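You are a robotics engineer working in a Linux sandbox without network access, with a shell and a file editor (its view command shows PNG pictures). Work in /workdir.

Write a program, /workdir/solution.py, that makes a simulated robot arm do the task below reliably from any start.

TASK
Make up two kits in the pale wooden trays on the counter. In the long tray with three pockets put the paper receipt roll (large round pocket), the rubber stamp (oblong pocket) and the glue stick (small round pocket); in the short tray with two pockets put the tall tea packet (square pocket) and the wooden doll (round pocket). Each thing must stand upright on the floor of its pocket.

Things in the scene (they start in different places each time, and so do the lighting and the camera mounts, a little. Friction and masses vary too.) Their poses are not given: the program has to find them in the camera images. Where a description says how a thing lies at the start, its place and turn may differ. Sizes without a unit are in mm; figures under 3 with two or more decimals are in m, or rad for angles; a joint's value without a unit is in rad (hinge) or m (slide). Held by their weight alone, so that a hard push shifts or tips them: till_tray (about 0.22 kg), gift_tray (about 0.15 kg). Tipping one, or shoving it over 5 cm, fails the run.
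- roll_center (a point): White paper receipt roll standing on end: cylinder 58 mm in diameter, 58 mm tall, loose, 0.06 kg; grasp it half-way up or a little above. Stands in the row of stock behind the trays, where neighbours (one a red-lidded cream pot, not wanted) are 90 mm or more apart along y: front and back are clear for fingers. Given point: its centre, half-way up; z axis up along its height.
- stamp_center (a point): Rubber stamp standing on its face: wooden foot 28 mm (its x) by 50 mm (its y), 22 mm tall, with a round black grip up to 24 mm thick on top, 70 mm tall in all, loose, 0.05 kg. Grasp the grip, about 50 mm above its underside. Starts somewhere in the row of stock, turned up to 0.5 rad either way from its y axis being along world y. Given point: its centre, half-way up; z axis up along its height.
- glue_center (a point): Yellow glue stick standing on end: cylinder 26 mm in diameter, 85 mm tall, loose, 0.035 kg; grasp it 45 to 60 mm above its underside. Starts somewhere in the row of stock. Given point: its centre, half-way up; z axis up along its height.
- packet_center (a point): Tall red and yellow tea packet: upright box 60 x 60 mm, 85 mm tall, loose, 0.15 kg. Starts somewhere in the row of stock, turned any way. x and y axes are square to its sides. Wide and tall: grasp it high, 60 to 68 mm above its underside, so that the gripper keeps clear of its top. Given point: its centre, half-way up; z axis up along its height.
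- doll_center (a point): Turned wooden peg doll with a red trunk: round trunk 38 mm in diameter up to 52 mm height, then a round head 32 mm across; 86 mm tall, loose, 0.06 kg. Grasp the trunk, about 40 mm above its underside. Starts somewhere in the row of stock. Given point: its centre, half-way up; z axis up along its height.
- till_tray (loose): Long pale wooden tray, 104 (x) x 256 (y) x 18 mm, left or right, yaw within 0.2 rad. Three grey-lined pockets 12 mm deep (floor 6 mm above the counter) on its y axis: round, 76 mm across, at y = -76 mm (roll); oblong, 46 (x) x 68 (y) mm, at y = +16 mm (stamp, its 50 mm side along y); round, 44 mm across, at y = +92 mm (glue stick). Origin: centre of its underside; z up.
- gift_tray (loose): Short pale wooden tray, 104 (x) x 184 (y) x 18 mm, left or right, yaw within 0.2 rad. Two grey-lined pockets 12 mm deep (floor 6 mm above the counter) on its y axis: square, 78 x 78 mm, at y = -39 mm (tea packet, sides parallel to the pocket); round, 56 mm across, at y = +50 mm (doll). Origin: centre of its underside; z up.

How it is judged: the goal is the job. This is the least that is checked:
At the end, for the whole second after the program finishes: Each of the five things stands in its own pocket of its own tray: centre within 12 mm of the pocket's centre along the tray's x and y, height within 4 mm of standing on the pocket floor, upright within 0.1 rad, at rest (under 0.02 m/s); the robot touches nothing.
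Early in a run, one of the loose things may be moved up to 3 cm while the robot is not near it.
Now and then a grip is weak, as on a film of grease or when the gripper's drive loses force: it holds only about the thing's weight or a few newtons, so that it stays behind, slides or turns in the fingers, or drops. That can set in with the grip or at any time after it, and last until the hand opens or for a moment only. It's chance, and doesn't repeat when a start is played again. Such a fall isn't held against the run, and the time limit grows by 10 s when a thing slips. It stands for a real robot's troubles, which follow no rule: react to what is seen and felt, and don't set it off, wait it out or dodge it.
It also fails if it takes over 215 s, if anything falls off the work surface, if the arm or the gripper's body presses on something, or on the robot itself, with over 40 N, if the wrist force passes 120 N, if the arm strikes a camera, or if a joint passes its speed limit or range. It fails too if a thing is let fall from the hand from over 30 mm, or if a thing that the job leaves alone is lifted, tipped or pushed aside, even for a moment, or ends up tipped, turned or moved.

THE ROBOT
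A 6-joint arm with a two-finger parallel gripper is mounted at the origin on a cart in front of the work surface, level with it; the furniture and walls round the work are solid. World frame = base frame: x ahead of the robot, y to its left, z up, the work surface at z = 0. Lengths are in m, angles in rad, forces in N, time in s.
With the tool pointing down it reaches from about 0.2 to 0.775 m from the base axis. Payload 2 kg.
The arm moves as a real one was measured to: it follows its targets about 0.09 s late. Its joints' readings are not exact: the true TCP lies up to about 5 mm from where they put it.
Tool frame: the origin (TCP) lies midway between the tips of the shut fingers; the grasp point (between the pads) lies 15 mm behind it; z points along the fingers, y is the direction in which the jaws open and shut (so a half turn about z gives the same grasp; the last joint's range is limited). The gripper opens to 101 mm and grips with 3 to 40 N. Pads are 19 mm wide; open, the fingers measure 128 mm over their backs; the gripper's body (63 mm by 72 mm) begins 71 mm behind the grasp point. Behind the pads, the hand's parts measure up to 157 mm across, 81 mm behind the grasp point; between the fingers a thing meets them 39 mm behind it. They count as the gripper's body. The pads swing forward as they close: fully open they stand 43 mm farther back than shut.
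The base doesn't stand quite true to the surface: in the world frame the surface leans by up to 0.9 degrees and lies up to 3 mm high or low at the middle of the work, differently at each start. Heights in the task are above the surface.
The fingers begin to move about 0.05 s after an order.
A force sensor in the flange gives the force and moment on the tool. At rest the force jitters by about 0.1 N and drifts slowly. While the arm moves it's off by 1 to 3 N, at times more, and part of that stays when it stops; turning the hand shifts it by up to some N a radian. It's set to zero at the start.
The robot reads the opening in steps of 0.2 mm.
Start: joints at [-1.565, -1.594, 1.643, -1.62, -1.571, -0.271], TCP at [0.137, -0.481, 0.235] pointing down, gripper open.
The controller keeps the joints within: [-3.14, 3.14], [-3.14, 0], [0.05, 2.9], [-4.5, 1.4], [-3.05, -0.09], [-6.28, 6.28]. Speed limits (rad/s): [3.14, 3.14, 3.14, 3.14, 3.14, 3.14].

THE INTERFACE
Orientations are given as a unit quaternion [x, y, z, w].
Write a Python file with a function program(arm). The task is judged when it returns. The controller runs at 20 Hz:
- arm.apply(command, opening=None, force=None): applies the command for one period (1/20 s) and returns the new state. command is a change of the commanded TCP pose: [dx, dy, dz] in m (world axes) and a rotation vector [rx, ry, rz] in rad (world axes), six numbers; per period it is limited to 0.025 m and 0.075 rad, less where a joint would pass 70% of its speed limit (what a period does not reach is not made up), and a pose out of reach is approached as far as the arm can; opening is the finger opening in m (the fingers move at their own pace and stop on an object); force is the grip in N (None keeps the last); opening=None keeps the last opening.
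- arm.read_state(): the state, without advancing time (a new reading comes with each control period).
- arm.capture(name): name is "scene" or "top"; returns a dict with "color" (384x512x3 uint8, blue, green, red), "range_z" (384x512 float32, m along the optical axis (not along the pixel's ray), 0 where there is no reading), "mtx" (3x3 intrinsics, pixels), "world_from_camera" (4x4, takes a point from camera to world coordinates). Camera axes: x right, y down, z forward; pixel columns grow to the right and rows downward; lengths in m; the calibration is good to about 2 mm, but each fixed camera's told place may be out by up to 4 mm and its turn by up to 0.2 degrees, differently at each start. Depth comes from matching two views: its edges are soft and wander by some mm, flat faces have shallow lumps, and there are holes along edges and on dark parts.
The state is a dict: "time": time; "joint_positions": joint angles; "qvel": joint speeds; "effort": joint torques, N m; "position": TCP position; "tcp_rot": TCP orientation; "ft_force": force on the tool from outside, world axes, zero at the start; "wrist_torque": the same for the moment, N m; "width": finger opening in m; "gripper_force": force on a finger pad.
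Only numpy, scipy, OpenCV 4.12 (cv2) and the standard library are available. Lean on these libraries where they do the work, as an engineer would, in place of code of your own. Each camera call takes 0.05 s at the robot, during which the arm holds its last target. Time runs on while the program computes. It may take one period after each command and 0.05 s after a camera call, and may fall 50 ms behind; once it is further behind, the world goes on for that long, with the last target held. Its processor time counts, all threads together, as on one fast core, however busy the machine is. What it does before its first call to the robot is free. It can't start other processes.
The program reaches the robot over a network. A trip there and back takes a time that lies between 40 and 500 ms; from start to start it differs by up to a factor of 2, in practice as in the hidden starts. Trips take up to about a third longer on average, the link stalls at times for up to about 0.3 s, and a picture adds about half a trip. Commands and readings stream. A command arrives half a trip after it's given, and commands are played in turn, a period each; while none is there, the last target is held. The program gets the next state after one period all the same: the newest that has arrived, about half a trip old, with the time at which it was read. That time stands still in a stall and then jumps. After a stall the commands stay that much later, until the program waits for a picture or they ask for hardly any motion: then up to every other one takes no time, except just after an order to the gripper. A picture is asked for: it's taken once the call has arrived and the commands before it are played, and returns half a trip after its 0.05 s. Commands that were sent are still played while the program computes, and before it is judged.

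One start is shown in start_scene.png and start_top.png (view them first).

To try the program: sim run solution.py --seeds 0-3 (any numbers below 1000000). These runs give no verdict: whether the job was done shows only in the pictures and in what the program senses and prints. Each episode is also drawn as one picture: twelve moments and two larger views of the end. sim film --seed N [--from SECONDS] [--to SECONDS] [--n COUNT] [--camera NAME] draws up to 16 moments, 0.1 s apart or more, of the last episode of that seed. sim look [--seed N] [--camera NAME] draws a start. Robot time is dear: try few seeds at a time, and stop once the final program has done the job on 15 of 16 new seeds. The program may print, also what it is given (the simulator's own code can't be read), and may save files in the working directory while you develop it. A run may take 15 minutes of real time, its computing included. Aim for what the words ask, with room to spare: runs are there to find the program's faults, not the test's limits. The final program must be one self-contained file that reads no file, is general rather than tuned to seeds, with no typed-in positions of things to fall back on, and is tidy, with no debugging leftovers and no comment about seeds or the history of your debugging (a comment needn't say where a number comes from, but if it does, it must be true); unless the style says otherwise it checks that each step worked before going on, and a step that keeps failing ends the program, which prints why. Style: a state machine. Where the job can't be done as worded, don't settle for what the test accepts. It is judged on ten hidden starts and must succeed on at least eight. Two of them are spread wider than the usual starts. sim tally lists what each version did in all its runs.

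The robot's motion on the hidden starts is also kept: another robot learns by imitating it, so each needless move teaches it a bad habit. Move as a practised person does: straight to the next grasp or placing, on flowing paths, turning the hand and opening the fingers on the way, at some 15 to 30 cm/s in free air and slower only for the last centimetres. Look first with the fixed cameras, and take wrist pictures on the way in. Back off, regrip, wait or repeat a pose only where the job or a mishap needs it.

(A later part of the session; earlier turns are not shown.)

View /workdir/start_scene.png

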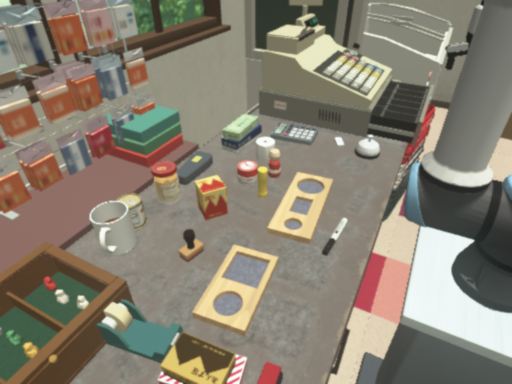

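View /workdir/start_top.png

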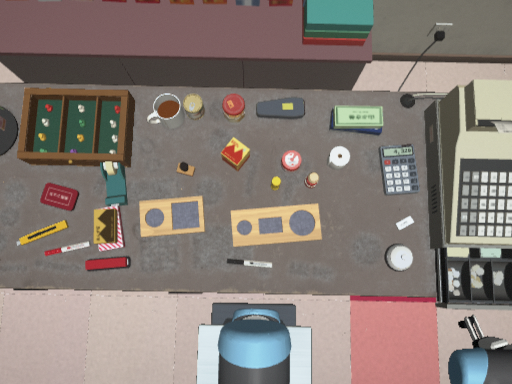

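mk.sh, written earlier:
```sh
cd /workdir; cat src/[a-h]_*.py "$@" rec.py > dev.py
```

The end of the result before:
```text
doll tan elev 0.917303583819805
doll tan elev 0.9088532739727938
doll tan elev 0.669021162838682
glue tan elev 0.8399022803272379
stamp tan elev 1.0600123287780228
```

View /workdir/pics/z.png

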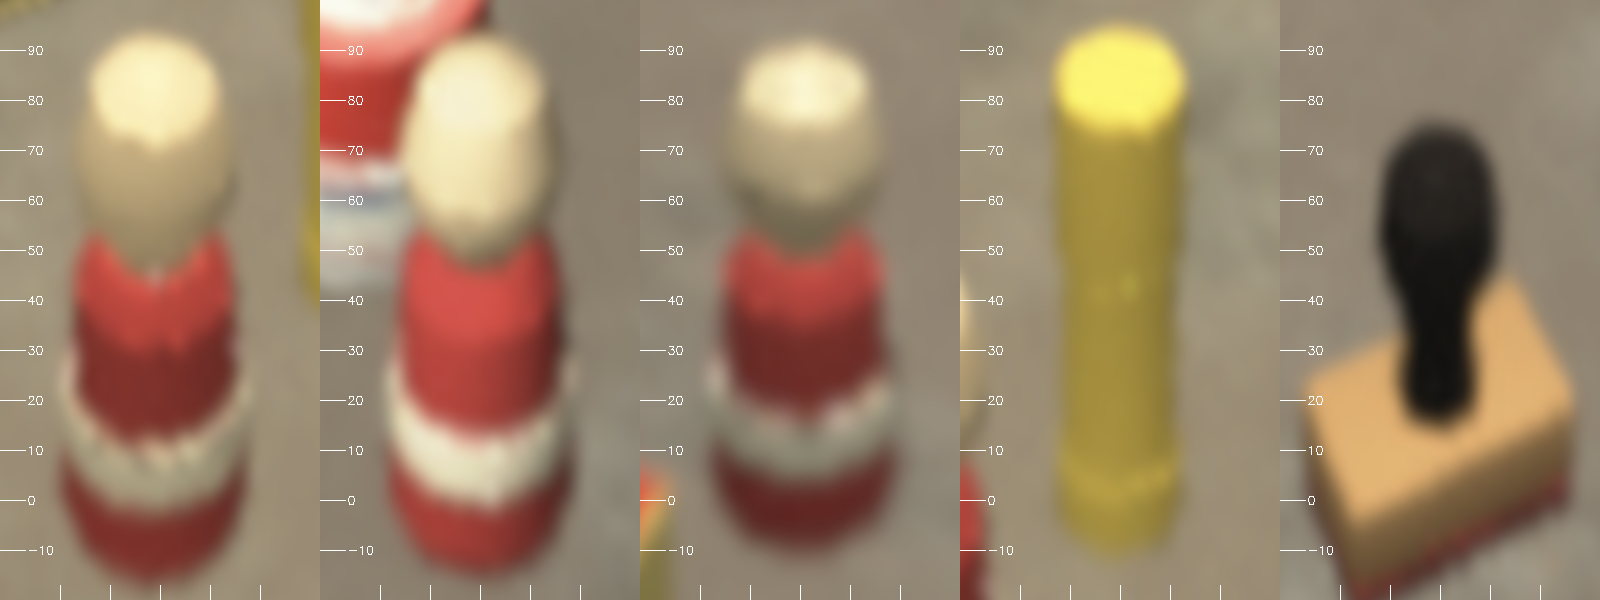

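```bash
cd /workdir; python3 - <<'E'
s=open('t5.py').read()
s=s.replace("n=sys.argv[1];mk,p=M[n]","""M['doll']=(lambda p:Shape((turned((p[0],p[1]),(18,16),(16,43),(10,52)),RED),(turned((18,p[2]),(18,p[3])),PALE),(turned((9,55),(14.5,62),(15.5,70),(14.5,76),(11.5,82),(6,85.5)),PALE|WOOD)),[17,1,16,26])
M['doll2']=(lambda p:Shape((turned((p[0],p[1]),(18,p[2])),RED),(turned((18,p[2]),(18,p[3])),PALE),(turned((16,p[3]),(16,43),(10,52)),RED),(turned((9,55),(14.5,62),(15.5,70),(14.5,76),(11.5,82),(6,85.5)),PALE|WOOD)),[17,1,16,26])
M['doll3']=(lambda p:Shape((turned((p[0],p[1]),(18,p[2]),(17.5,p[3]),(15.5,44),(10,52)),RED),(turned((9,55),(14.5,62),(15.5,70),(14.5,76),(11.5,82),(6,85.5)),PALE|WOOD)),[17,1,16,26])
n=sys.argv[1];mk,p=M[n];n=n.rstrip('23')""")
open('t5.py','w').write(s)
E
for n in glue2 doll doll2 doll3; do python3 t5.py $n > /tmp/$n.txt & done; wait; cat /tmp/{glue2,doll,doll2,doll3}.txt
```

```text
  q 0.77 0.90  s 38 67 [-1.5 -0. ] 
  q 0.58 0.91  s 54 67 [0.3 0.2] 
  q 0.81 0.88  s 43 64 [-0.1  0.1] 
  q 0.83 0.90  s 40 67 [ 0.1 -0.6] 
  q 0.79 0.91  s 44 67 [-1.4  0.3] 
glue 0.8408623017304739
glue [11.   7.5 11.  55.  12.5 84. ] 0.8529734154016502
  q 0.75 0.88  s 36 76 [-1.4  1. ] 
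  q 0.59 0.92  s 66 77 [0.2 1.3] 
  q 0.76 0.90  s 44 71 [0.2 1. ] 
  q 0.81 0.93  s 49 76 [ 0.4 -0.1] 
  q 0.82 0.91  s 50 73 [-1.2  0.7] 
  q 0.70 0.64  s 51 74 [-1.5  0.7] 
  q 0.67 0.64  s 58 63 [1.5 0. ] 
  q 0.63 0.73  s 39 70 [ 0.2 -0.3] 
  q 0.58 0.59  s 42 67 [0.5 0.1] 
  q 0.68 0.68  s 53 75 [-1.2 -0.5] 
doll 0.6836049409891296
doll [19.5  4.5 15.  27.5] 0.7480314055803738
  q 0.64 0.60  s 46 71 [-0.9  0.1] 
  q 0.61 0.57  s 51 62 [ 0.9 -0.1] 
  q 0.73 0.71  s 40 70 [ 0.2 -0.6] 
  q 0.64 0.56  s 40 71 [-0.2 -0.3] 
  q 0.63 0.66  s 48 73 [-1.  -0.3] 
  q 0.66 0.67  s 67 92 [-1.   0.5] 
  q 0.59 0.71  s 67 83 [0.6 0.7] 
  q 0.61 0.81  s 55 90 [ 0.5 -1.4] 
  q 0.60 0.64  s 61 87 [-1.   0.1] 
  q 0.61 0.73  s 65 94 [-1.  -0.5] 
doll 0.705677803355808
doll [19.   2.5 14.5 27. ] 0.7442238845948635
  q 0.67 0.71  s 70 91 [-1.2 -0.1] 
  q 0.66 0.69  s 71 83 [ 1.2 -0.4] 
  q 0.67 0.82  s 59 88 [ 0.5 -0.7] 
  q 0.56 0.65  s 62 89 [ 0.6 -1. ] 
  q 0.67 0.76  s 68 93 [-0.5 -0.7] 
  q 0.77 0.61  s 37 57 [-1.   0.3] 
  q 0.69 0.72  s 41 49 [1.2 0.9] 
  q 0.70 0.72  s 31 54 [ 1.  -0.2] 
  q 0.70 0.65  s 33 55 [ 0.2 -1.6] 
  q 0.75 0.71  s 36 59 [-1.7  0.2] 
doll 0.7394343293002118
doll [18.5  4.  16.  26. ] 0.7681065153838433
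  q 0.72 0.60  s 34 54 [-1.1  0.8] 
  q 0.68 0.68  s 39 49 [1.1 0.6] 
  q 0.73 0.73  s 30 54 [0.4 0.4] 
  q 0.69 0.66  s 32 54 [-0.1 -0.3] 
  q 0.67 0.70  s 36 58 [-1.2  1. ]
```

```bash
cd /workdir; python3 - <<'E'
s=open('src/b_models.py').read()
a=s.index('THINGS = {');b=s.index('SHAPES =')
s=s[:a]+'''THINGS = {
    "packet": Thing(Shape((block(58.5, 58.5, 1.5, 85), RED | YELLOW | WOOD),
                          bands=[(2, 20, RED), (68, 84, YELLOW | WOOD)]),
                    "gift tray", -39 * MM, 60 * MM, 65 * MM, 4),
    "roll": Thing(Shape((turned((29.5, 1), (29.5, 58)), WHITE | GREY)),
                  "till tray", -76 * MM, 58 * MM, 38 * MM, 0),
    "doll": Thing(Shape((turned((18, 2.5), (18, 16), (17.5, 26), (15.5, 44), (10, 52)), RED),
                        (turned((9, 55), (14.5, 62), (15.5, 70), (14.5, 76), (11.5, 82), (6, 85.5)), PALE | WOOD),
                        bands=[(12, 30, RED | PALE | WOOD | GREY)]),
                  "gift tray", 50 * MM, 34 * MM, 41 * MM, 0),
    "glue": Thing(Shape((turned((12.5, 0.5), (12.5, 9), (10, 12)), YELLOW), (turned((11, 1), (11, 70)), YELLOW),
                        (turned((10, 51), (12.5, 55), (12.5, 84)), YELLOW)),
                  "till tray", 92 * MM, 26 * MM, 54 * MM, 0),
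    "stamp": Thing(Shape((block(27.5, 48.5, 1.5, 21), WOOD | RED), (turned((7, 21), (6.5, 48)), BLACK),
                         (ball(12.3, 57), BLACK)),
                   "till tray", 16 * MM, 24 * MM, 53 * MM, 2),
}
'''+s[b:]
open('src/b_models.py','w').write(s)
E
cat > t7.py <<'E'
from dv import *
import dv; dv.log=lambda *a:None
ims=[]
for f in sorted(glob.glob('data/r*.pkl')):
    a=Replay(f);w=World(Robot(a));row=[]
    for e in a.pics[:2]:
        v=View(w.cameras[e[2]],e[3])
        pal=np.zeros(v.paint.shape+(3,),'uint8')
        for b,c in ((GREY,(90,90,90)),(BLACK,(255,0,0)),(PALE,(200,200,255)),(WHITE,(255,255,255)),(WOOD,(0,120,200)),(YELLOW,(0,255,255)),(RED,(0,0,255))): pal[v.paint&b>0]=c
        o=[]
        for n in THINGS:
            r,s=v.agreement(*v.skin(SHAPES[n],w.poses[n],w.bodies(n)));o.append('%s %.2f(%d)'%(n,r/(s+1e-9),s))
            row.append(cv2.resize(crop(pal,v,w.poses[n][:3,3]+.04*UP,28,1),None,fx=3,fy=3,interpolation=0))
        print(e[2],*o)
    ims.append(np.hstack(row))
cv2.imwrite('pics/z.png',np.vstack(ims))
E
python3 t7.py
```

View /workdir/pics/z.png

```text
top packet 0.98(46) roll 0.93(54) doll 0.93(41) glue 0.96(25) stamp 1.00(59)
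scene packet 0.97(63) roll 0.99(85) doll 0.78(101) glue 0.96(76) stamp 0.86(85)
top packet 0.95(39) roll 0.91(53) doll 0.90(50) glue 0.76(29) stamp 0.87(67)
scene packet 0.97(80) roll 0.95(40) doll 0.85(89) glue 0.99(72) stamp 0.90(87)
top packet 0.98(42) roll 0.96(51) doll 0.88(42) glue 1.00(23) stamp 0.98(61)
scene packet 0.99(81) roll 0.99(80) doll 0.89(88) glue 0.98(66) stamp 0.90(77)
top packet 1.00(39) roll 0.96(52) doll 0.86(36) glue 1.00(33) stamp 0.83(58)
scene packet 0.94(77) roll 1.00(82) doll 0.79(97) glue 0.92(80) stamp 0.89(93)
top packet 0.91(44) roll 0.91(58) doll 0.84(44) glue 0.89(28) stamp 0.94(66)
scene packet 0.97(75) roll 0.99(77) doll 0.96(92) glue 1.00(72) stamp 0.91(96)
```

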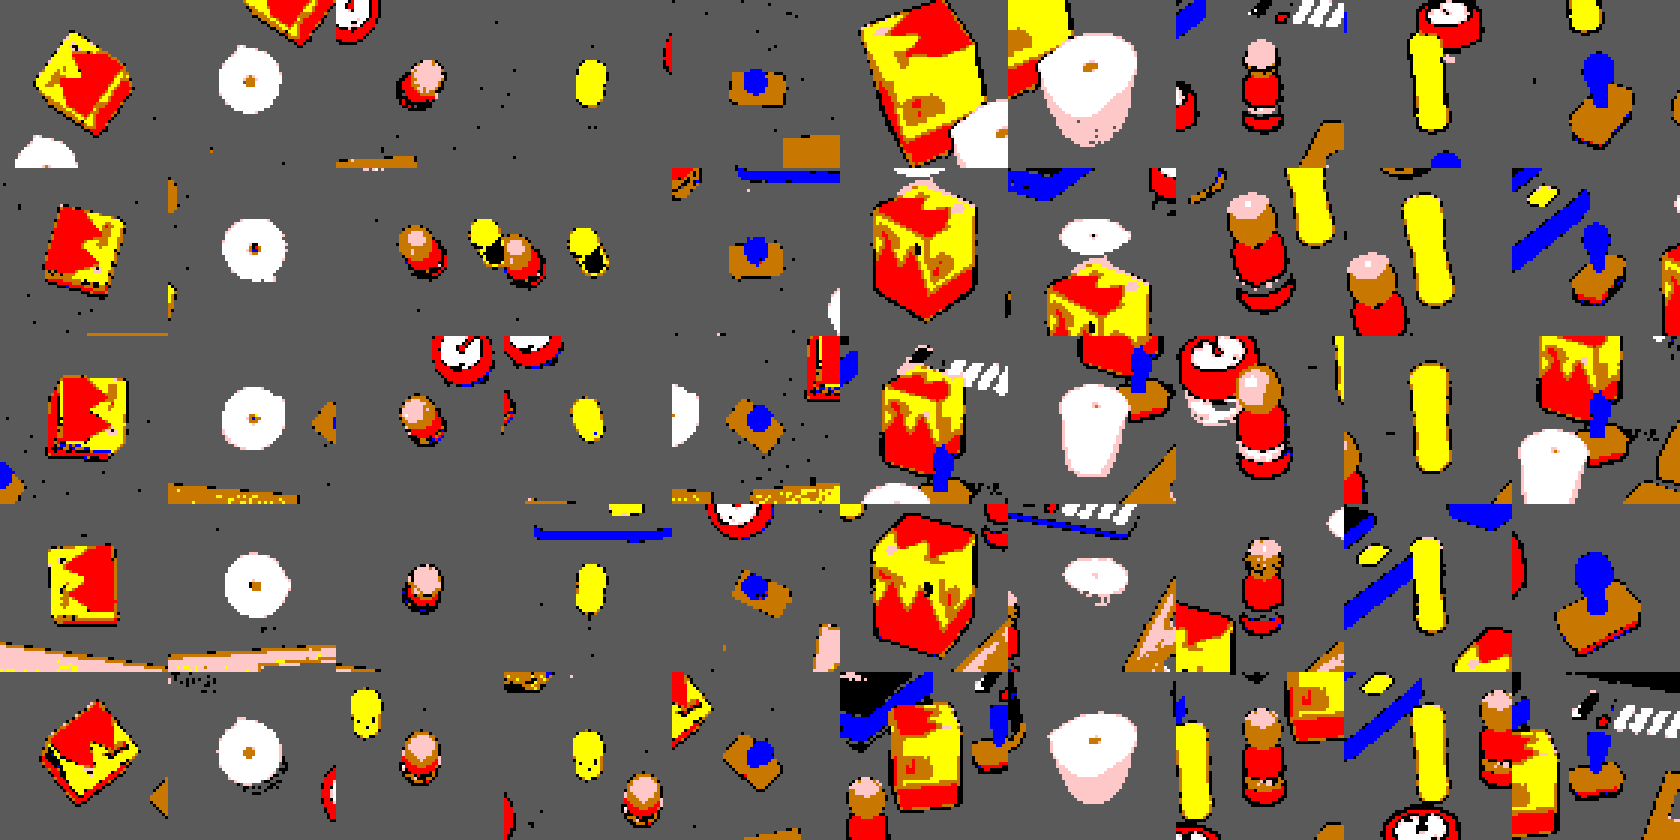

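```bash
cd /workdir; cat > ed.py <<'E'
def sub(f,*pairs):
    s=open('/workdir/src/'+f).read()
    for a,b in pairs:
        assert s.count(a)==1,(f,s.count(a),a)
        s=s.replace(a,b)
    open('/workdir/src/'+f,'w').write(s)
def between(f,a,b,new):
    s=open('/workdir/src/'+f).read()
    i=s.index(a);j=s.index(b,i) if b else len(s)
    open('/workdir/src/'+f,'w').write(s[:i]+new+s[j:])
E
python3 - <<'E'
from ed import *
sub('c_vision.py',("(YELLOW, (cool < 0.72) & (warm < 1.2) & (green > 0.55))","(YELLOW, (cool < np.where(warm < 1.2, 0.72, 0.56)) & (warm <= 1.45) & (green > 0.4))"),
("(WOOD, (cool > 0.55) & (cool < 0.86) & (warm > 1.1) & (warm <= 1.45) & (green > 0.55))","(WOOD, (cool > 0.55) & (cool < 0.86) & (warm > 1.07) & (warm <= 1.45) & (green > 0.5))"))
between('e_world.py','    def track(','    def update(','''    def track(self, name, views):
        """Follow a tray or thing that may have been shifted; False if it is hidden or lost."""
        shape, old, blockers = SHAPES[name], self.poses[name], self.blockers(name)
        shares = [view.share_in_sight(shape, old, blockers) for view in views]
        views = [view for view, share in zip(views, shares) if share > 0.45]
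        if not views:
            log("hidden", name, shares)
            return False
        found = fit(shape, old, views, blockers=blockers, windows=(2, 1.5, 1))
        if name in TRAYS or found.quality < SURE:
            start = scan(shape, [old], lattice(*[np.arange(-40, 41, 4) * MM] * 2, [0]), views, keep=1)[0][1]
            if found.quality < GOOD or norm((start - found.pose)[:3, 3]) > 5 * MM:
                found = simplest(found, fit(shape, start, views, blockers=blockers))
        if name in THINGS and found.quality < SURE:
            leaning = fit(shape, found.pose, views, ANYHOW, blockers)
            if leaning.quality > found.quality + 0.08 and tilt_of(inverse(old) @ leaning.pose) > 0.15:
                found = Fit(leaning.pose, 0, 0)  # it has tipped: that takes a clear view from both cameras
        log("track", name, found, old, shares)
        if found.quality < GOOD:
            if max(shares) > 0.7:
                self.lost.add(name)
            return False
        if np.abs(moved(found.pose, shape.corners) - moved(old, shape.corners)).mean() > 2.5 * MM and False: pass
        shift = norm(moved(found.pose, shape.centre) - moved(old, shape.centre))
        if name in TRAYS or shift > 3 * MM:
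            self.poses[name] = found.pose
        return True

'''.replace("        if np.abs(moved(found.pose, shape.corners) - moved(old, shape.corners)).mean() > 2.5 * MM and False: pass\n",""))
between('e_world.py','    def in_hand(',None,'''    def in_hand(self, name, view):
        """The pose of the held thing, which may have slid down or turned between the pads."""
        thing, expected, tool = THINGS[name], self.poses[name], self.robot.tool
        shape, blockers = thing.shape, self.blockers(name)
        if view.share_in_sight(shape, expected, blockers) < 0.25:
            log("in hand hidden")
            return expected
        pads = moved(tool, -(15 * MM + pad_setback(thing.width)) * UP)
        frame = pose_of(pads, np.arctan2(tool[1, 1], tool[0, 1]) * UP)  # x along the jaws, z up
        firm = fit(shape, expected, [view], np.array([0.003, 0.0015, 0.0015, 1e-5, 1e-5, 0.03]), blockers, frame)
        shift = moved(firm.pose, shape.centre) - moved(expected, shape.centre)
        log("in hand", name, firm, expected)
        displaced = norm(shift[1:]) > 5 * MM
        if displaced or firm.quality < SURE + 0.05:
            slides = np.outer(np.arange(-45, 11, 3) * MM, UP)
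            turns = [about(pads, angle * frame[:3, 0]) @ expected for angle in np.arange(-0.9, 0.91, 0.15)]
            slid, swung = (
                best_of(fit(shape, start, [view], np.array([0.003, 5e-4, 0.01, swing, 1e-5, 0.03]), blockers, frame)
                        for _, start in scan(shape, poses, slides, [view], keep))
                for poses, swing, keep in (([expected], 1e-5, 1), (turns, 0.2, 2)))
            log("  slid", slid, expected, "swung", swung, expected)
            loose = simplest(slid, swung)
            if loose.quality > max(GOOD, firm.quality + (-0.04 if displaced else 0.05)):
                print(f"the {name} has shifted in the fingers")
                return loose.pose
        if firm.quality < GOOD:
            return expected
        return pose_of(-shift[2] * UP) @ firm.pose

    def find(self, name, views):
        """Search the counter for a lost tray or thing; a thing may stand, lean or lie."""
        shape, blockers = SHAPES[name], self.blockers(name)

        def allowed(points):
            return self.unclaimed(points) & (points[:, 2] > self.fixtures[tuple(cells_of(points).T)] + 5 * MM)

        if name in TRAYS:
            return best_of(search(name, standing_poses(name), views[:1], allowed))
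        fits = search(name, standing_poses(name), views, allowed, ANYHOW, blockers)
        if best_of(fits).quality < SURE or THINGS[name].width > 50 * MM:
            spins = np.arange(4) * np.pi / 2 if THINGS[name].symmetry == 2 and False else [0]
            for level in (0, 14 * MM):
                lying = [pose_of(level * UP) @ laid_down(shape, yaw) for yaw in np.arange(24) * np.pi / 12]
                fits += search(name, lying, views, allowed, ANYHOW, blockers, keep=3)
        for f in fits: log("  cand", name, f)
        found = best_of(fits)
        if found.pose is None:
            return found
        if tilt_of(found.pose) < 0.15:
            level = min((0, POCKET_FLOOR, TRAY_HEIGHT), key=lambda z: abs(z - found.pose[2, 3]))
            centre = moved(found.pose, shape.centre)
            upright = pose_of(np.r_[centre[:2], level], yaw_of(found.pose) * UP)
            return simplest(fit(shape, upright, views, blockers=blockers), found)
        if tilt_of(found.pose) > STANDING:
            end_for_end = about(moved(found.pose, shape.centre), np.pi * unit(np.cross(found.pose[:3, 2], np.cross(UP, found.pose[:3, 2]))))
            both = [fit(shape, start, views, ANYHOW, blockers) for start in (found.pose, end_for_end @ found.pose)]
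            log("  ends", both[0], both[1])
            return best_of(both)
        return found


'''.replace("            spins = np.arange(4) * np.pi / 2 if THINGS[name].symmetry == 2 and False else [0]\n",""))
sub('c_vision.py',("allowed, spread=ON_SURFACE, keep=3)","allowed, spread=ON_SURFACE, blockers=(), keep=3)"),
("fit(shape, start, views, spread) for","fit(shape, start, views, spread, blockers) for"),
("def best_of(",'''def simplest(plain, other):
    """The plainer explanation, unless the other fits clearly better."""
    return other if other.quality > plain.quality + 0.05 else plain


def best_of('''))
between('g_job.py','        pose = world.poses[self.name]\n        found = fit','        world.update([view], without=self.name)\n        robot.hold()','''        # The jaws centre the thing, so its offset along them is an error in the hand's position.
        pose, jaws = robot.tool @ inverse(self.plan.grip), robot.tool[:3, 1]
        found = fit(thing.shape, pose, [view], blockers=world.blockers(self.name))
        log("in grip", self.name, found, pose)
        if found.quality > GOOD and found.support > 15:
            error = jaws * (jaws @ (moved(found.pose, thing.shape.centre) - moved(pose, thing.shape.centre)))
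            robot.counter_from_arm = pose_of(0.7 * error * [1, 1, 0]) @ robot.counter_from_arm
            pose = pose_of(error * [1, 1, 0]) @ pose
        world.poses[self.name] = pose
        self.held, self.held_width = inverse(robot.tool) @ pose, robot.width
''')
sub('g_job.py',("world.find(name, views, None)","world.find(name, views)"),
('''        for n in THINGS: log("end", n, (inverse(world.pocket(n)) @ world.poses[n])[:3, 3] / MM)\n''',''),
('''        world.update([world.look("top"), world.look("scene")])
''','''        views = [world.look("top"), world.look("scene")]
        world.update(views)
        log("end", *[x for n in THINGS for f in [fit(SHAPES[n], world.poses[n], views, blockers=world.blockers(n))] for x in (n, (inverse(world.pocket(n)) @ f.pose)[:2, 3] / MM, round(f.quality, 2))])
'''))
E
cat > drop.py <<'E'

_carry=Job.carry; _done=set(); _W={'n':-99,'w':0}
_rng=np.random.default_rng(int(__import__('time').time_ns()%99991))
_timed=timed
def _c(self):
    global timed
    if self.name not in _done:
        _done.add(self.name)
        def t2(*a):
            global timed
            r=_timed(*a); f=_rng.uniform(.2,.85); _W['n']=int(len(r[0])*f); _W['w']=self.held_width+.008; timed=_timed; print('DROP',self.name,round(f,2)); return r
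        timed=t2
    return _carry(self)
_c.__name__='carry'; Job.carry=_c
class _wrap:
    def __init__(s,a): s.a=a; s.read_state=a.read_state; s.capture=a.capture
    def apply(s,c,opening=None,force=None):
        _W['n']-=1
        return s.a.apply(c,_W['w'] if -4<=_W['n']<0 else opening,force)
E
sed -i "s/if a\[0\] in('hidden','align')/if a[0]=='start' and a[2].quality>.68 or a[0] in('hidden','align','travel','lower')/" src/h_log.py
sh mk.sh drop.py; sim run dev.py --seeds 5-6
```

```text
seed 5: ran (81.65 s, 10.11 s of it while the program computed)
  peaks (forces smoothed over 0.04 s; joint_speed as a share of its limit): {'wrist_N': 41.27, 'joint_speed': 0.52}
  printed:
    start doll q0.64 s16 at [622. 402.   0.] ax [0. 0. 1.] yaw -0.04
    plan packet [ 0.     0.    -0.461] [-0.    -0.    -0.119] 0.094 True
    == reach packet 0.92
    track roll q0.25 s49 at [575. -99.   0.] ax [-0.  0.  1.] yaw -0.00 d [-0.6  0.6  0. ] r [-0. -0.  0.] [1.]
    track doll q0.32 s13 at [624. 403.   0.] ax [0. 0. 1.] yaw -0.18 d [ 1.4  1.3 -0. ] r [ 0.    0.   -0.13] [0.482]
    track glue q0.91 s65 at [711. -80.   0.] ax [-0. -0.  1.] yaw 0.04 d [ 19.  -14.8  -0. ] r [-0.   -0.    0.06] [1.]
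    == grip packet 6.44
    gripped 0.06 23.363 [ 1.842 -0.622  1.765]
    in grip packet q0.84 s75 at [600. 269.   0.] ax [ 0. -0.  1.] yaw -0.44 d [ 4.9 -3.6 -0. ] r [0.   0.   0.02]
    track doll q0.44 s17 at [629. 385.   0.] ax [0. 0. 1.] yaw -0.14 d [  7.2 -16.4  -0. ] r [-0.   0.  -0.1] [0.506]
    carry 0.076
    DROP packet 0.83
    == aim packet 10.99
    == slipped packet 11.66
    the packet slipped out of the hand
    track gift tray q0.60 s134 at [ 445. -256.    0.] ax [-0.  0.  1.] yaw -0.11 d [-0.4 -1.2  0. ] r [-0. -0.  0.] [0.783]
    track doll q0.00 s0 at [640. 389.  -1.] ax [-0.19 -0.04  0.98] yaw 0.00 d [ 18.  -12.   -1.4] r [ 0.04 -0.2   0.05] [0.494]
    track packet q0.00 s4 at [599. 263.   0.] ax [0. 0. 1.] yaw -0.64 d [-0.8 -6.6  0. ] r [-0.    0.   -0.18] [1.]
    == recover packet 12.27
    track doll q0.49 s32 at [622. 402.   0.] ax [0. 0. 1.] yaw 0.03 d [-0.   0.7  0. ] r [-0.    0.    0.08] [0.93  0.506]
      cand packet q0.80 s127 at [ 443. -323.   -5.] ax [-0.11  0.1   0.99] yaw -0.09
      cand packet q0.61 s95 at [ 425. -315.   -2.] ax [0.05 0.01 1.  ] yaw 0.22
      cand packet q0.66 s114 at [ 451. -315.   -3.] ax [-0.21  0.12  0.97] yaw -0.11
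      cand packet q0.78 s158 at [ 437. -260.   40.] ax [-0.07 -1.    0.01] yaw -3.02
      cand packet q0.72 s143 at [ 437. -258.   38.] ax [-0.04 -1.   -0.06] yaw 2.26
      cand packet q0.57 s97 at [ 464. -277.   29.] ax [-0.76 -0.65  0.01] yaw -1.03
      cand packet q0.82 s163 at [ 438. -262.   41.] ax [-0.07 -0.99  0.12] yaw -1.50
      cand packet q0.51 s101 at [ 477. -294.   36.] ax [-0.92 -0.39  0.07] yaw -1.79
      cand packet q0.91 s178 at [ 441. -264.   38.] ax [-0.11 -0.98  0.17] yaw -1.32
      ends q0.92 s196 at [ 439. -265.   38.] ax [-0.1  -0.98  0.17] yaw -1.48 q0.60 s195 at [ 431. -349.   53.] ax [ 0.1   0.98 -0.17] yaw -1.48
    found packet q0.92 s196 at [ 439. -265.   38.] ax [-0.1  -0.98  0.17] yaw -1.48
      cand roll q0.47 s105 at [ 576. -102.   -0.] ax [-0.02  0.04  1.  ] yaw -0.02
      cand roll q0.35 s86 at [ 349. -402.    0.] ax [ 0.02 -0.06  1.  ] yaw -0.51
      cand roll q0.32 s82 at [ 349. -407.    6.] ax [0.01 0.03 1.  ] yaw -0.22
      cand roll q0.31 s100 at [ 349. -373.   40.] ax [ 0.03 -0.99 -0.16] yaw 1.46
      cand roll q0.40 s90 at [ 319. -414.   32.] ax [ 0.99  0.08 -0.11] yaw 3.01
      cand roll q0.41 s88 at [ 378. -412.   27.] ax [-1.    0.    0.09] yaw 1.97
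      cand roll q0.41 s65 at [604. -94.  41.] ax [-0.95 -0.3  -0.11] yaw 0.34
      cand roll q0.37 s54 at [ 548. -114.   36.] ax [0.93 0.37 0.08] yaw 1.45
      cand roll q0.37 s55 at [582. -70.  31.] ax [-0.02 -1.    0.04] yaw -0.09
    found roll q0.47 s105 at [ 575. -100.   -0.] ax [-0.  0.  1.] yaw -0.00
      cand doll q0.87 s104 at [ 569. -291.    0.] ax [ 0.01 -0.04  1.  ] yaw 0.02
    found doll q0.89 s101 at [ 569. -293.    0.] ax [ 0. -0.  1.] yaw -0.04
    == recover packet 15.53
      cand roll q0.33 s89 at [ 349. -402.    1.] ax [ 0.   -0.06  1.  ] yaw -0.61
      cand roll q0.46 s105 at [ 577. -103.   -0.] ax [-0.03  0.04  1.  ] yaw 0.03
      cand roll q0.36 s89 at [ 350. -407.    1.] ax [-0.04  0.01  1.  ] yaw 0.01
      cand roll q0.43 s87 at [ 381. -406.   28.] ax [-0.98 -0.22  0.  ] yaw -1.37
      cand roll q0.35 s101 at [ 351. -374.   36.] ax [-0.02 -0.99 -0.12] yaw 1.35
      cand roll q0.38 s89 at [ 319. -411.   34.] ax [ 0.98  0.12 -0.14] yaw 2.22
      cand roll q0.36 s59 at [572. -72.  28.] ax [ 0.24 -0.97  0.08] yaw 0.02
      cand roll q0.34 s54 at [ 548. -114.   37.] ax [0.92 0.39 0.08] yaw 0.24
      cand roll q0.38 s60 at [606. -95.  45.] ax [-0.96 -0.2  -0.18] yaw 0.06
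    found roll q0.46 s105 at [ 575. -100.   -0.] ax [-0.  0.  1.] yaw -0.00
    == recover packet 18.8
      cand roll q0.48 s107 at [ 577. -103.   -0.] ax [-0.03  0.05  1.  ] yaw 0.12
      cand roll q0.40 s94 at [ 345. -403.    0.] ax [ 0.06 -0.04  1.  ] yaw -0.07
      cand roll q0.26 s90 at [ 348. -406.   10.] ax [0.05 0.05 1.  ] yaw 0.10
      cand roll q0.36 s100 at [ 351. -374.   36.] ax [-0.02 -0.99 -0.11] yaw 1.42
      cand roll q0.47 s90 at [ 319. -414.   32.] ax [ 0.99  0.09 -0.11] yaw 2.94
      cand roll q0.49 s102 at [ 341. -434.   23.] ax [0.39 0.92 0.05] yaw 2.16
      cand roll q0.34 s55 at [ 548. -113.   37.] ax [0.92 0.38 0.09] yaw 0.36
      cand roll q0.36 s55 at [603. -91.  43.] ax [-0.92 -0.38 -0.09] yaw 0.35
      cand roll q0.37 s59 at [572. -72.  28.] ax [ 0.23 -0.97  0.08] yaw -0.00
      ends q0.53 s109 at [ 344. -434.   20.] ax [0.29 0.94 0.16] yaw 2.00 q0.55 s108 at [ 361. -378.   29.] ax [-0.3  -0.94 -0.15] yaw 0.45
    found roll q0.55 s108 at [ 361. -378.   29.] ax [-0.3  -0.94 -0.15] yaw 0.45
    track roll q0.55 s109 at [ 361. -378.   29.] ax [-0.28 -0.95 -0.15] yaw 0.47 d [-0.6 -0.  -0. ] r [ 0.   -0.    0.02] [1. 1.]
    plan packet [ 0.691 -0.091 -0.08 ] [-0.693  0.081 -0.116] 0.094 True
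    == reach packet 20.46
    track roll q0.46 s47 at [ 346. -399.   29.] ax [ 0.09 -0.99 -0.15] yaw 0.84 d [-15.9 -20.7   0. ] r [ 0.   -0.    0.39] [1.]
    == grip packet 24.44
    gripped 0.06 22.661 [ 1.05  -3.173  2.077]
    in grip packet q0.89 s96 at [ 438. -264.   38.] ax [-0.11 -0.98  0.17] yaw -1.49 d [-1.   0.9  0. ] r [ 0.    0.   -0.01]
    carry 0.067
    == aim packet 27.75
    in hand packet q0.87 s71 at [ 442. -294.   41.] ax [-0.  0.  1.] yaw -1.67 d [ 1.2  1.3 -2.5] r [ 0.   -0.    0.01]
    lowered [0.005] [-0.066  4.262 15.124] 0.06 22.596
    == release packet 29.44
    == recover packet 30.08
    track packet q0.87 s183 at [ 442. -299.    6.] ax [-0.  0.  1.] yaw -1.65 d [ 1.5 -4.   0. ] r [-0.    0.    0.04] [1.    0.987]
      cand roll q0.48 s105 at [ 577. -103.   -0.] ax [-0.03  0.04  1.  ] yaw -0.00
      cand roll q0.38 s93 at [ 344. -403.    0.] ax [ 0.06 -0.04  1.  ] yaw -0.23
      cand roll q0.37 s101 at [ 351. -374.   36.] ax [-0.02 -0.99 -0.11] yaw 0.84
      cand roll q0.45 s90 at [ 380. -405.   28.] ax [-0.96 -0.28  0.02] yaw -1.54
      cand roll q0.45 s91 at [ 319. -412.   32.] ax [ 1.    0.   -0.08] yaw 2.31
      cand roll q0.42 s65 at [604. -94.  42.] ax [-0.95 -0.3  -0.11] yaw 0.47
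      cand roll q0.37 s59 at [571. -72.  29.] ax [ 0.27 -0.96  0.07] yaw 0.06
      cand roll q0.33 s55 at [ 549. -115.   37.] ax [0.91 0.41 0.06] yaw 0.97
    found roll q0.47 s105 at [ 575. -100.   -0.] ax [-0.  0.  1.] yaw -0.02
    == recover packet 33.27
      cand roll q0.48 s105 at [ 577. -103.   -0.] ax [-0.03  0.05  1.  ] yaw 0.13
      cand roll q0.35 s85 at [ 350. -406.    2.] ax [-0.04  0.    1.  ] yaw -0.08
      cand roll q0.48 s101 at [ 340. -432.   22.] ax [0.46 0.89 0.08] yaw 2.32
      cand roll q0.41 s91 at [ 336. -381.   28.] ax [ 0.44 -0.9   0.03] yaw 0.11
      cand roll q0.48 s86 at [ 380. -405.   27.] ax [-0.96 -0.27  0.03] yaw -1.65
      cand roll q0.35 s53 at [ 551. -101.   31.] ax [ 0.97 -0.    0.24] yaw 0.71
      cand roll q0.36 s59 at [571. -72.  28.] ax [ 0.26 -0.96  0.08] yaw 0.04
      cand roll q0.38 s60 at [ 551. -116.   35.] ax [0.9  0.43 0.06] yaw 1.85
    found roll q0.48 s105 at [ 575. -100.   -0.] ax [-0.  0.  1.] yaw 0.15
    == recover packet 35.12
      cand roll q0.46 s103 at [ 577. -102.   -0.] ax [-0.03  0.04  1.  ] yaw 0.02
      cand roll q0.36 s98 at [ 354. -408.   -1.] ax [-0.06  0.04  1.  ] yaw 0.19
      cand roll q0.23 s81 at [ 352. -416.   11.] ax [-0.05  0.22  0.97] yaw -0.15
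      cand roll q0.32 s100 at [ 351. -374.   36.] ax [-0.01 -0.99 -0.11] yaw 1.35
      cand roll q0.48 s77 at [ 324. -422.   29.] ax [ 0.96  0.26 -0.07] yaw 2.50
      cand roll q0.44 s91 at [ 378. -400.   29.] ax [-0.89 -0.45 -0.01] yaw -0.77
      cand roll q0.35 s54 at [ 549. -113.   37.] ax [0.92 0.38 0.12] yaw 0.23
      cand roll q0.36 s54 at [ 578. -130.   34.] ax [ 0.15  0.99 -0.03] yaw -2.92
      cand roll q0.39 s54 at [604. -92.  43.] ax [-0.94 -0.33 -0.12] yaw -0.81
      ends q0.47 s90 at [ 323. -420.   29.] ax [ 0.97  0.21 -0.1 ] yaw 2.21 q0.47 s89 at [ 380. -408.   23.] ax [-0.97 -0.21  0.1 ] yaw -2.51
    found roll q0.47 s89 at [ 380. -408.   23.] ax [-0.97 -0.21  0.1 ] yaw -2.51
    == recover packet 36.82
      cand roll q0.47 s106 at [ 577. -102.   -0.] ax [-0.03  0.04  1.  ] yaw -0.05
      cand roll q0.37 s92 at [ 349. -401.    1.] ax [ 0.02 -0.06  1.  ] yaw -0.41
      cand roll q0.37 s89 at [ 350. -407.    1.] ax [-0.02  0.02  1.  ] yaw -0.02
      cand roll q0.45 s90 at [ 380. -405.   28.] ax [-0.96 -0.29  0.01] yaw -1.56
      cand roll q0.33 s100 at [ 350. -374.   37.] ax [-0.   -0.99 -0.13] yaw 1.47
      cand roll q0.45 s107 at [ 345. -433.   21.] ax [0.28 0.95 0.14] yaw 0.54
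      cand roll q0.34 s62 at [603. -92.  46.] ax [-0.95 -0.3  -0.12] yaw 0.45
      cand roll q0.36 s59 at [ 550. -115.   36.] ax [0.89 0.45 0.07] yaw -0.55
      cand roll q0.35 s60 at [572. -72.  29.] ax [ 0.25 -0.97  0.07] yaw 0.04
    found roll q0.46 s106 at [ 575. -100.   -0.] ax [-0.  0.  1.] yaw -0.01
    == recover packet 38.59
      cand roll q0.48 s109 at [ 577. -103.   -0.] ax [-0.03  0.05  1.  ] yaw 0.11
      cand roll q0.33 s93 at [ 344. -403.    1.] ax [ 0.07 -0.05  1.  ] yaw 0.20
      cand roll q0.35 s83 at [ 350. -407.    1.] ax [-0.02  0.01  1.  ] yaw -0.21
      cand roll q0.43 s100 at [ 359. -376.   29.] ax [-0.25 -0.97 -0.04] yaw 0.83
      cand roll q0.48 s90 at [ 380. -405.   27.] ax [-0.96 -0.29  0.01] yaw -1.50
      cand roll q0.45 s91 at [ 378. -412.   27.] ax [-1.   -0.02  0.09] yaw 2.25
      cand roll q0.41 s62 at [605. -94.  42.] ax [-0.95 -0.28 -0.12] yaw -0.33
      cand roll q0.38 s58 at [ 551. -117.   35.] ax [0.89 0.44 0.08] yaw 1.60
      cand roll q0.34 s50 at [594. -76.  32.] ax [-0.41 -0.91  0.  ] yaw -0.43
      ends q0.47 s85 at [ 380. -408.   25.] ax [-0.98 -0.2   0.08] yaw -1.81 q0.44 s86 at [ 322. -419.   30.] ax [ 0.98  0.19 -0.07] yaw 2.34
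    found roll q0.47 s85 at [ 380. -408.   25.] ax [-0.98 -0.2   0.08] yaw -1.81
    == recover packet 40.51
      cand roll q0.46 s106 at [ 577. -102.   -0.] ax [-0.02  0.04  1.  ] yaw -0.02
      cand roll q0.34 s89 at [ 349. -409.   -1.] ax [-0.    0.04  1.  ] yaw 0.06
      cand roll q0.47 s90 at [ 378. -400.   29.] ax [-0.88 -0.47 -0.02] yaw 0.16
      cand roll q0.28 s101 at [ 351. -374.   38.] ax [-0.01 -0.99 -0.14] yaw 1.31
      cand roll q0.42 s91 at [ 319. -414.   32.] ax [ 0.99  0.08 -0.11] yaw 2.96
      cand roll q0.38 s58 at [ 550. -114.   36.] ax [0.92 0.39 0.11] yaw 1.43
      cand roll q0.39 s65 at [604. -93.  44.] ax [-0.94 -0.31 -0.13] yaw 1.25
      cand roll q0.38 s62 at [568. -72.  29.] ax [ 0.33 -0.94  0.06] yaw -2.57
      ends q0.52 s91 at [ 380. -405.   27.] ax [-0.96 -0.28  0.02] yaw 2.04 q0.45 s91 at [ 324. -421.   29.] ax [ 0.96  0.28 -0.03] yaw -1.59
    found roll q0.52 s91 at [ 380. -405.   27.] ax [-0.96 -0.28  0.02] yaw 2.04
    track roll q0.51 s79 at [ 381. -406.   27.] ax [-0.97 -0.25  0.02] yaw 2.01 d [ 0.4 -0.6 -0. ] r [-0.    0.   -0.03] [1. 1.]
    plan glue [ 0. -0.  0.] [-0. -0. -0.] 0.06 True
    == reach glue 42.31
    track packet q0.89 s106 at [ 442. -302.    6.] ax [-0.  0.  1.] yaw -1.67 d [ 0.1 -3.5 -0. ] r [ 0.    0.   -0.02] [1.]
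    track roll q0.38 s45 at [ 381. -406.   27.] ax [-0.98 -0.22  0.02] yaw 1.97 d [ 1.1 -1.1  0. ] r [-0.    0.   -0.06] [1.]
    == grip glue 47.44
    gripped 0.025 17.979 [0.908 0.123 1.93 ]
    in grip glue q0.86 s44 at [713. -79.   0.] ax [0. 0. 1.] yaw 0.02 d [ 2.4  0.9 -0. ] r [-0.    0.   -0.02]
    carry 0.062
    DROP glue 0.48
    == slipped glue 50.42
    the glue slipped out of the hand
    track gift tray q0.60 s135 at [ 445. -256.   -0.] ax [-0.  0.  1.] yaw -0.12 d [ 0. -0.  0.] r [-0. -0.  0.] [0.723]
    track glue q0.00 s8 at [722. -84.   0.] ax [-0. -0.  1.] yaw -0.02 d [ 8.9 -3.7  0. ] r [ 0.   -0.   -0.06] [1.]
    == recover glue 51.06
      cand roll q0.47 s105 at [ 579. -103.   -0.] ax [-0.06  0.05  1.  ] yaw 0.02
      cand roll q0.36 s87 at [ 349. -402.    1.] ax [ 0.01 -0.06  1.  ] yaw -0.57
      cand roll q0.36 s88 at [ 349. -407.   -0.] ax [-0.05 -0.01  1.  ] yaw 0.47
      cand roll q0.35 s97 at [ 350. -374.   34.] ax [ 0.02 -1.   -0.09] yaw 2.07
      cand roll q0.47 s90 at [ 377. -409.   26.] ax [-0.99 -0.09  0.11] yaw 2.92
      cand roll q0.47 s82 at [ 374. -393.   20.] ax [-0.74 -0.66  0.12] yaw -1.89
      cand roll q0.37 s55 at [ 548. -114.   38.] ax [0.92 0.39 0.08] yaw 0.31
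      cand roll q0.39 s60 at [568. -72.  30.] ax [ 0.34 -0.94  0.05] yaw -2.61
      cand roll q0.43 s59 at [605. -95.  42.] ax [-0.95 -0.27 -0.15] yaw 0.04
    found roll q0.46 s105 at [ 575. -100.   -0.] ax [-0.  0.  1.] yaw -0.04
      cand glue q0.00 s0 at [ 455. -305.    0.] ax [0. 0. 1.] yaw 0.00
      cand glue q0.15 s52 at [ 456. -273.   -3.] ax [ 0.06 -0.01  1.  ] yaw 0.09
      cand glue q0.15 s61 at [ 427. -269.    7.] ax [-0.02  0.17  0.98] yaw -0.27
      cand glue q0.90 s126 at [586. 103.  18.] ax [-0.93  0.37 -0.04] yaw 0.90
      cand glue q0.86 s140 at [507. 134.  13.] ax [ 0.93 -0.37  0.06] yaw 0.45
      cand glue q0.47 s45 at [441. 460.  24.] ax [-0.97 -0.25  0.  ] yaw -1.44
      cand glue q0.54 s79 at [357. 431.  47.] ax [ 0.91  0.36 -0.21] yaw -3.03
      cand glue q0.53 s67 at [436. 460.  28.] ax [-0.92 -0.33  0.2 ] yaw -2.05
      cand glue q0.49 s77 at [388. 449.  49.] ax [ 0.94  0.17 -0.31] yaw -2.72
      ends q0.89 s124 at [586. 103.  18.] ax [-0.93  0.37 -0.04] yaw 1.08 q0.87 s139 at [508. 134.  13.] ax [ 0.93 -0.37  0.06] yaw 0.40
    found glue q0.89 s124 at [586. 103.  18.] ax [-0.93  0.37 -0.04] yaw 1.08
    == recover glue 55.36
      cand roll q0.34 s88 at [ 349. -402.    1.] ax [ 0.01 -0.05  1.  ] yaw -0.57
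      cand roll q0.46 s106 at [ 580. -104.   -0.] ax [-0.08  0.06  1.  ] yaw 0.08
      cand roll q0.25 s74 at [ 352. -416.   10.] ax [-0.02  0.2   0.98] yaw 0.18
      cand roll q0.32 s101 at [ 351. -374.   37.] ax [-0.02 -0.99 -0.12] yaw 1.39
      cand roll q0.49 s106 at [ 345. -433.   22.] ax [0.27 0.96 0.12] yaw 0.93
      cand roll q0.43 s90 at [ 319. -414.   32.] ax [ 0.99  0.09 -0.11] yaw 2.88
      cand roll q0.37 s56 at [604. -90.  44.] ax [-0.92 -0.38 -0.13] yaw 0.14
      cand roll q0.32 s56 at [ 550. -113.   36.] ax [0.92 0.38 0.13] yaw 0.14
      cand roll q0.37 s54 at [582. -71.  31.] ax [-0.03 -1.    0.04] yaw -0.11
      ends q0.48 s110 at [ 345. -434.   19.] ax [0.28 0.95 0.17] yaw 0.59 q0.53 s105 at [ 360. -378.   29.] ax [-0.26 -0.95 -0.17] yaw 1.53
    found roll q0.53 s105 at [ 360. -378.   29.] ax [-0.26 -0.95 -0.17] yaw 1.53
    track roll q0.55 s105 at [ 360. -378.   29.] ax [-0.25 -0.95 -0.17] yaw 1.55 d [-0.2 -0.  -0. ] r [ 0.   -0.    0.01] [1. 1.]
    plan glue [-0.272 -0.689  1.195] [0.867 0.102 0.117] 0.048 True
    == reach glue 57.77
    == grip glue 62.65
    gripped 0.025 19.837 [-4.062 -1.177 -0.919]
    in grip glue q0.86 s35 at [586. 103.  18.] ax [-0.93  0.37 -0.04] yaw 1.08 d [ 0.   0.7 -0. ] r [0. 0. 0.]
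    track roll q0.75 s28 at [ 357. -390.   29.] ax [-0.34 -0.92 -0.17] yaw 1.45 d [ -3.5 -11.8   0. ] r [-0.    0.   -0.08] [0.63]
    carry 0.101
    == aim glue 66.43
    in hand glue q0.87 s58 at [436. 156.  52.] ax [-0.  0.  1.] yaw 1.34 d [-0.8  1.6 -1.5] r [ 0. -0.  0.]
    lowered [0.003] [-2.235 -4.565 21.137] 0.025 21.1
    == release glue 68.25
    track roll q0.64 s57 at [ 362. -378.   29.] ax [-0.31 -0.93 -0.17] yaw 1.48 d [ 5.4 11.2 -0. ] r [-0.    0.    0.03] [0.987]
    plan stamp [ 0.    -0.    -0.262] [-0.    -0.     0.646] 0.058 True
    == reach stamp 68.83
    == grip stamp 71.12
    gripped 0.023 17.175 [ 0.096 -0.6    3.248]
    in grip stamp q0.77 s47 at [654.  66.   0.] ax [0. 0. 1.] yaw -0.78 d [-0.2 -0.5  0. ] r [-0.    0.    0.04]
    track roll q0.43 s46 at [ 351. -399.   29.] ax [-0.   -0.98 -0.17] yaw 1.80 d [-10.9 -20.4   0. ] r [ 0.   -0.    0.32] [1.]
    carry 0.048
    DROP stamp 0.52
    == slipped stamp 73.81
    the stamp slipped out of the hand
    track gift tray q0.54 s115 at [ 445. -256.   -0.] ax [-0.  0.  1.] yaw -0.11 d [-0.2 -0.1  0. ] r [-0. -0.  0.] [0.651]
    track stamp q0.00 s1 at [645.  85.   0.] ax [-0. -0.  1.] yaw -0.83 d [-8.8 19.1 -0. ] r [ 0.   -0.   -0.01] [0.956]
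    == recover stamp 74.51
      cand roll q0.47 s107 at [ 577. -103.   -0.] ax [-0.03  0.04  1.  ] yaw 0.04
      cand roll q0.36 s85 at [ 351. -409.   -1.] ax [-0.01  0.03  1.  ] yaw -0.20
      cand roll q0.37 s89 at [ 348. -407.   -0.] ax [-0.05 -0.01  1.  ] yaw 0.45
      cand roll q0.48 s90 at [ 381. -406.   29.] ax [-0.98 -0.21 -0.01] yaw 1.73
      cand roll q0.40 s93 at [ 337. -381.   28.] ax [ 0.42 -0.91  0.03] yaw 0.13
      cand roll q0.42 s88 at [ 319. -414.   32.] ax [ 0.99  0.08 -0.12] yaw -2.88
      cand roll q0.37 s56 at [ 551. -115.   35.] ax [0.9  0.42 0.11] yaw 0.39
      cand roll q0.43 s54 at [606. -95.  40.] ax [-0.96 -0.24 -0.13] yaw 1.29
      cand roll q0.37 s59 at [571. -72.  29.] ax [ 0.27 -0.96  0.07] yaw 0.06
      ends q0.48 s74 at [ 381. -407.   28.] ax [-0.98 -0.2   0.01] yaw 1.83 q0.41 s75 at [ 323. -418.   28.] ax [ 0.98  0.19 -0.  ] yaw 1.84
    found roll q0.48 s74 at [ 381. -407.   28.] ax [-0.98 -0.2   0.01] yaw 1.83
      cand stamp q0.36 s46 at [435. 448.   9.] ax [ 0.11 -0.27  0.96] yaw 0.91
      cand stamp q0.47 s51 at [438. 420.   6.] ax [0.07 0.2  0.98] yaw 1.10
      cand stamp q0.26 s60 at [ 445. -272.   -8.] ax [-0.17  0.02  0.99] yaw -0.94
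      cand stamp q0.69 s37 at [ 475. -275.    4.] ax [-0.23 -0.97  0.06] yaw -0.51
      cand stamp q0.62 s113 at [524.  64.  18.] ax [-0.95 -0.25 -0.18] yaw 0.86
      cand stamp q0.57 s47 at [ 472. -263.   11.] ax [-0.07 -0.98 -0.2 ] yaw 2.12
      cand stamp q0.82 s149 at [521.  65.  26.] ax [-0.95 -0.31  0.07] yaw 2.07
      ends q0.84 s156 at [521.  65.  24.] ax [-0.95 -0.29  0.13] yaw 2.15 q0.17 s70 at [456.  43.  29.] ax [ 0.94  0.35 -0.02] yaw -1.23
    found stamp q0.84 s156 at [521.  65.  24.] ax [-0.95 -0.29  0.13] yaw 2.15
    == recover stamp 78.44
    stopped: failed 12 times to find what was lost
    LOG data/r27703233.pkl
seed 6: stopped at 58.43 s: the arm or the gripper's body pressed on something with over 40 N (gripper body on packet_c0) (58.43 s, 4.05 s of it while the program computed)
  peaks (forces smoothed over 0.04 s; joint_speed as a share of its limit): {'wrist_N': 47.36, 'joint_speed': 0.63}
  printed:
    plan roll [ 0.    -0.    -0.262] [ 0. -0. -0.] 0.092 True
    == reach roll 0.95
    == grip roll 5.3
    gripped 0.057 21.465 [ 1.136 -1.063  2.788]
    in grip roll q0.73 s30 at [ 568. -208.   -0.] ax [-0.  0.  1.] yaw 0.15 d [ 2.4  1.1 -0. ] r [-0.   -0.    0.05]
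    carry 0.052
    DROP roll 0.55
    == aim roll 7.67
    == slipped roll 8.42
    the roll slipped out of the hand
    track roll q0.00 s0 at [ 580. -215.   -1.] ax [-0.18  0.23  0.96] yaw 0.13 d [11.9 -5.7 -1.4] r [-0.24 -0.18  0.01] [1.]
    == recover roll 9.09
      cand roll q0.75 s73 at [ 589. -236.  -13.] ax [-0.23  0.22  0.95] yaw 0.16
      cand roll q0.49 s99 at [ 356. -403.   -1.] ax [-0.06  0.03  1.  ] yaw 0.20
      cand roll q0.60 s65 at [ 579. -232.    2.] ax [-0.13  0.19  0.97] yaw 0.33
      cand roll q0.79 s102 at [ 543. -223.   25.] ax [ 0.99 -0.06  0.09] yaw -0.69
      cand roll q0.79 s102 at [ 602. -227.   31.] ax [-0.99  0.06 -0.09] yaw -0.69
      cand roll q0.68 s81 at [ 574. -254.   34.] ax [ 0.06  0.99 -0.14] yaw -2.55
      cand roll q0.38 s49 at [737. 240.  40.] ax [ 0.57  0.81 -0.16] yaw -3.01
      cand roll q0.38 s41 at [772. 244.  35.] ax [-0.74  0.63  0.24] yaw 2.18
      cand roll q0.38 s47 at [761. 294.  35.] ax [-0.34 -0.93  0.09] yaw -1.31
      ends q0.79 s101 at [ 543. -224.   26.] ax [ 1.   -0.03  0.08] yaw 1.08 q0.80 s101 at [ 602. -227.   29.] ax [-1.    0.06 -0.08] yaw -0.95
    found roll q0.80 s101 at [ 602. -227.   29.] ax [-1.    0.06 -0.08] yaw -0.95
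    plan roll [-0.057 -0.949  1.511] [ 0.698 -0.002 -0.003] 0.092 True
    == reach roll 12.57
    == grip roll 17.38
    gripped 0.056 22.126 [-2.352 -0.905 -0.404]
    in grip roll q0.73 s32 at [ 605. -227.   29.] ax [-1.   -0.06 -0.08] yaw -0.83 d [ 2.9  0.  -0. ] r [-0.    0.    0.12]
    carry 0.06
    == aim roll 21.68
    in hand roll q0.85 s56 at [ 454. -221.   47.] ax [-0.  0.  1.] yaw 1.66 d [ 3.  -1.5  3.4] r [ 0. -0. -0.]
    lowered [] [ 0.427 -0.342  1.69 ] 0.056 21.996
    == release roll 23.77
    plan doll [ 0.  0. -0.] [-0. -0. -0.] 0.068 True
    == reach doll 24.57
    == grip doll 26.48
    gripped 0.031 18.222 [-0.006 -0.705  3.868]
    in grip doll q0.75 s38 at [626. -78.   0.] ax [0. 0. 1.] yaw 0.10 d [1.7 1.  0. ] r [-0.    0.   -0.01]
    track roll q0.67 s53 at [ 450. -210.    6.] ax [-0.  0.  1.] yaw 1.72 d [-1.2  9.  -0. ] r [-0.   -0.    0.05] [1.]
    carry 0.075
    DROP doll 0.76
    == aim doll 30.39
    == slipped doll 31.22
    the doll slipped out of the hand
    track doll q0.00 s0 at [ 698. -155.    9.] ax [-0.33  0.42  0.85] yaw 0.31 d [ 71.5 -76.4   9.3] r [-0.47 -0.31  0.13] [1.]
    == recover doll 31.89
      cand doll q0.50 s23 at [639. 415.  -1.] ax [-0.27  0.    0.96] yaw -0.09
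      cand doll q0.35 s19 at [648. 395.  -6.] ax [-0.19  0.1   0.98] yaw -0.11
      cand doll q0.13 s54 at [597. 416.  12.] ax [-0.16  0.2   0.97] yaw 0.26
      cand doll q0.85 s132 at [371. 229.  22.] ax [-0.39 -0.91  0.16] yaw -2.46
      cand doll q0.60 s76 at [356. 183.  23.] ax [ 0.28  0.96 -0.08] yaw -1.15
      cand doll q0.46 s64 at [384. 190.  35.] ax [-0.5   0.79 -0.35] yaw -1.48
      cand doll q0.86 s129 at [371. 229.  22.] ax [-0.36 -0.92  0.14] yaw -1.28
      ends q0.87 s134 at [371. 229.  22.] ax [-0.39 -0.91  0.15] yaw -1.30 q0.42 s90 at [338. 156.  29.] ax [0.42 0.9  0.04] yaw 2.59
    found doll q0.87 s134 at [371. 229.  22.] ax [-0.39 -0.91  0.15] yaw -1.30
    plan packet [ 0.    -0.    -0.638] [-0.    -0.     0.191] 0.094 True
    == reach packet 36.08
    == grip packet 40.99
    gripped 0.06 23.138 [ 2.315 -2.02   3.182]
    in grip packet q0.92 s89 at [ 674. -159.    0.] ax [-0. -0.  1.] yaw -0.68 d [-0.7 -0.5  0. ] r [ 0.   -0.   -0.04]
    carry 0.076
    DROP packet 0.39
    == slipped packet 44.31
    the packet slipped out of the hand
    track packet q0.00 s18 at [ 673. -156.   -0.] ax [ 0. -0.  1.] yaw -0.63 d [-1.7  1.5 -0. ] r [0.   0.   0.01] [1.]
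    == recover packet 45.24
      cand packet q0.90 s188 at [539.  -4.  -0.] ax [-0.   -0.01  1.  ] yaw -0.05
      cand packet q0.53 s88 at [545.   6.   2.] ax [ 0.01 -0.04  1.  ] yaw -1.09
      cand packet q0.86 s177 at [539.  -4.   0.] ax [ 0.01 -0.01  1.  ] yaw -0.04
      cand packet q0.51 s105 at [589.  -8.  40.] ax [-0.97  0.   -0.23] yaw -0.38
      cand packet q0.40 s71 at [560.  13.  30.] ax [-0.48 -0.87 -0.03] yaw -0.15
      cand packet q0.31 s52 at [578.  25.  34.] ax [-0.76 -0.65 -0.07] yaw -0.59
      cand packet q0.52 s120 at [508.  -4.  46.] ax [ 0.99 -0.02 -0.14] yaw 2.91
      cand packet q0.45 s76 at [573.  12.  37.] ax [-0.8  -0.6  -0.01] yaw -0.78
      cand packet q0.59 s137 at [539.  27.  42.] ax [-0.02 -1.   -0.04] yaw 2.84
    found packet q0.89 s187 at [539.  -5.  -0.] ax [-0. -0.  1.] yaw -0.05
    plan packet [ 0.    -0.    -0.054] [-0.    -0.     0.191] 0.094 True
    == reach packet 49.04
    == grip packet 53.83
    gripped 0.06 22.349 [ 0.664 -0.236  2.775]
    in grip packet q0.86 s81 at [541.  -6.  -0.] ax [-0. -0.  1.] yaw -0.07 d [ 1.4 -0.7 -0. ] r [ 0.   -0.   -0.02]
    carry 0.076
    == aim packet 56.77
    in hand packet q0.89 s63 at [370. 200.  44.] ax [-0.  0.  1.] yaw 0.21 d [1.6 0.4 0.4] r [ 0.   -0.    0.01]
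    lowered [0.037] [ 0.348  1.427 14.769] 0.06 23.859
    the packet caught on something: lifting it for another look
seed 5 drawn, picture: /workdir/pics/film_9_5.png
seed 6 drawn, picture: /workdir/pics/film_9_6.png
2 run
```

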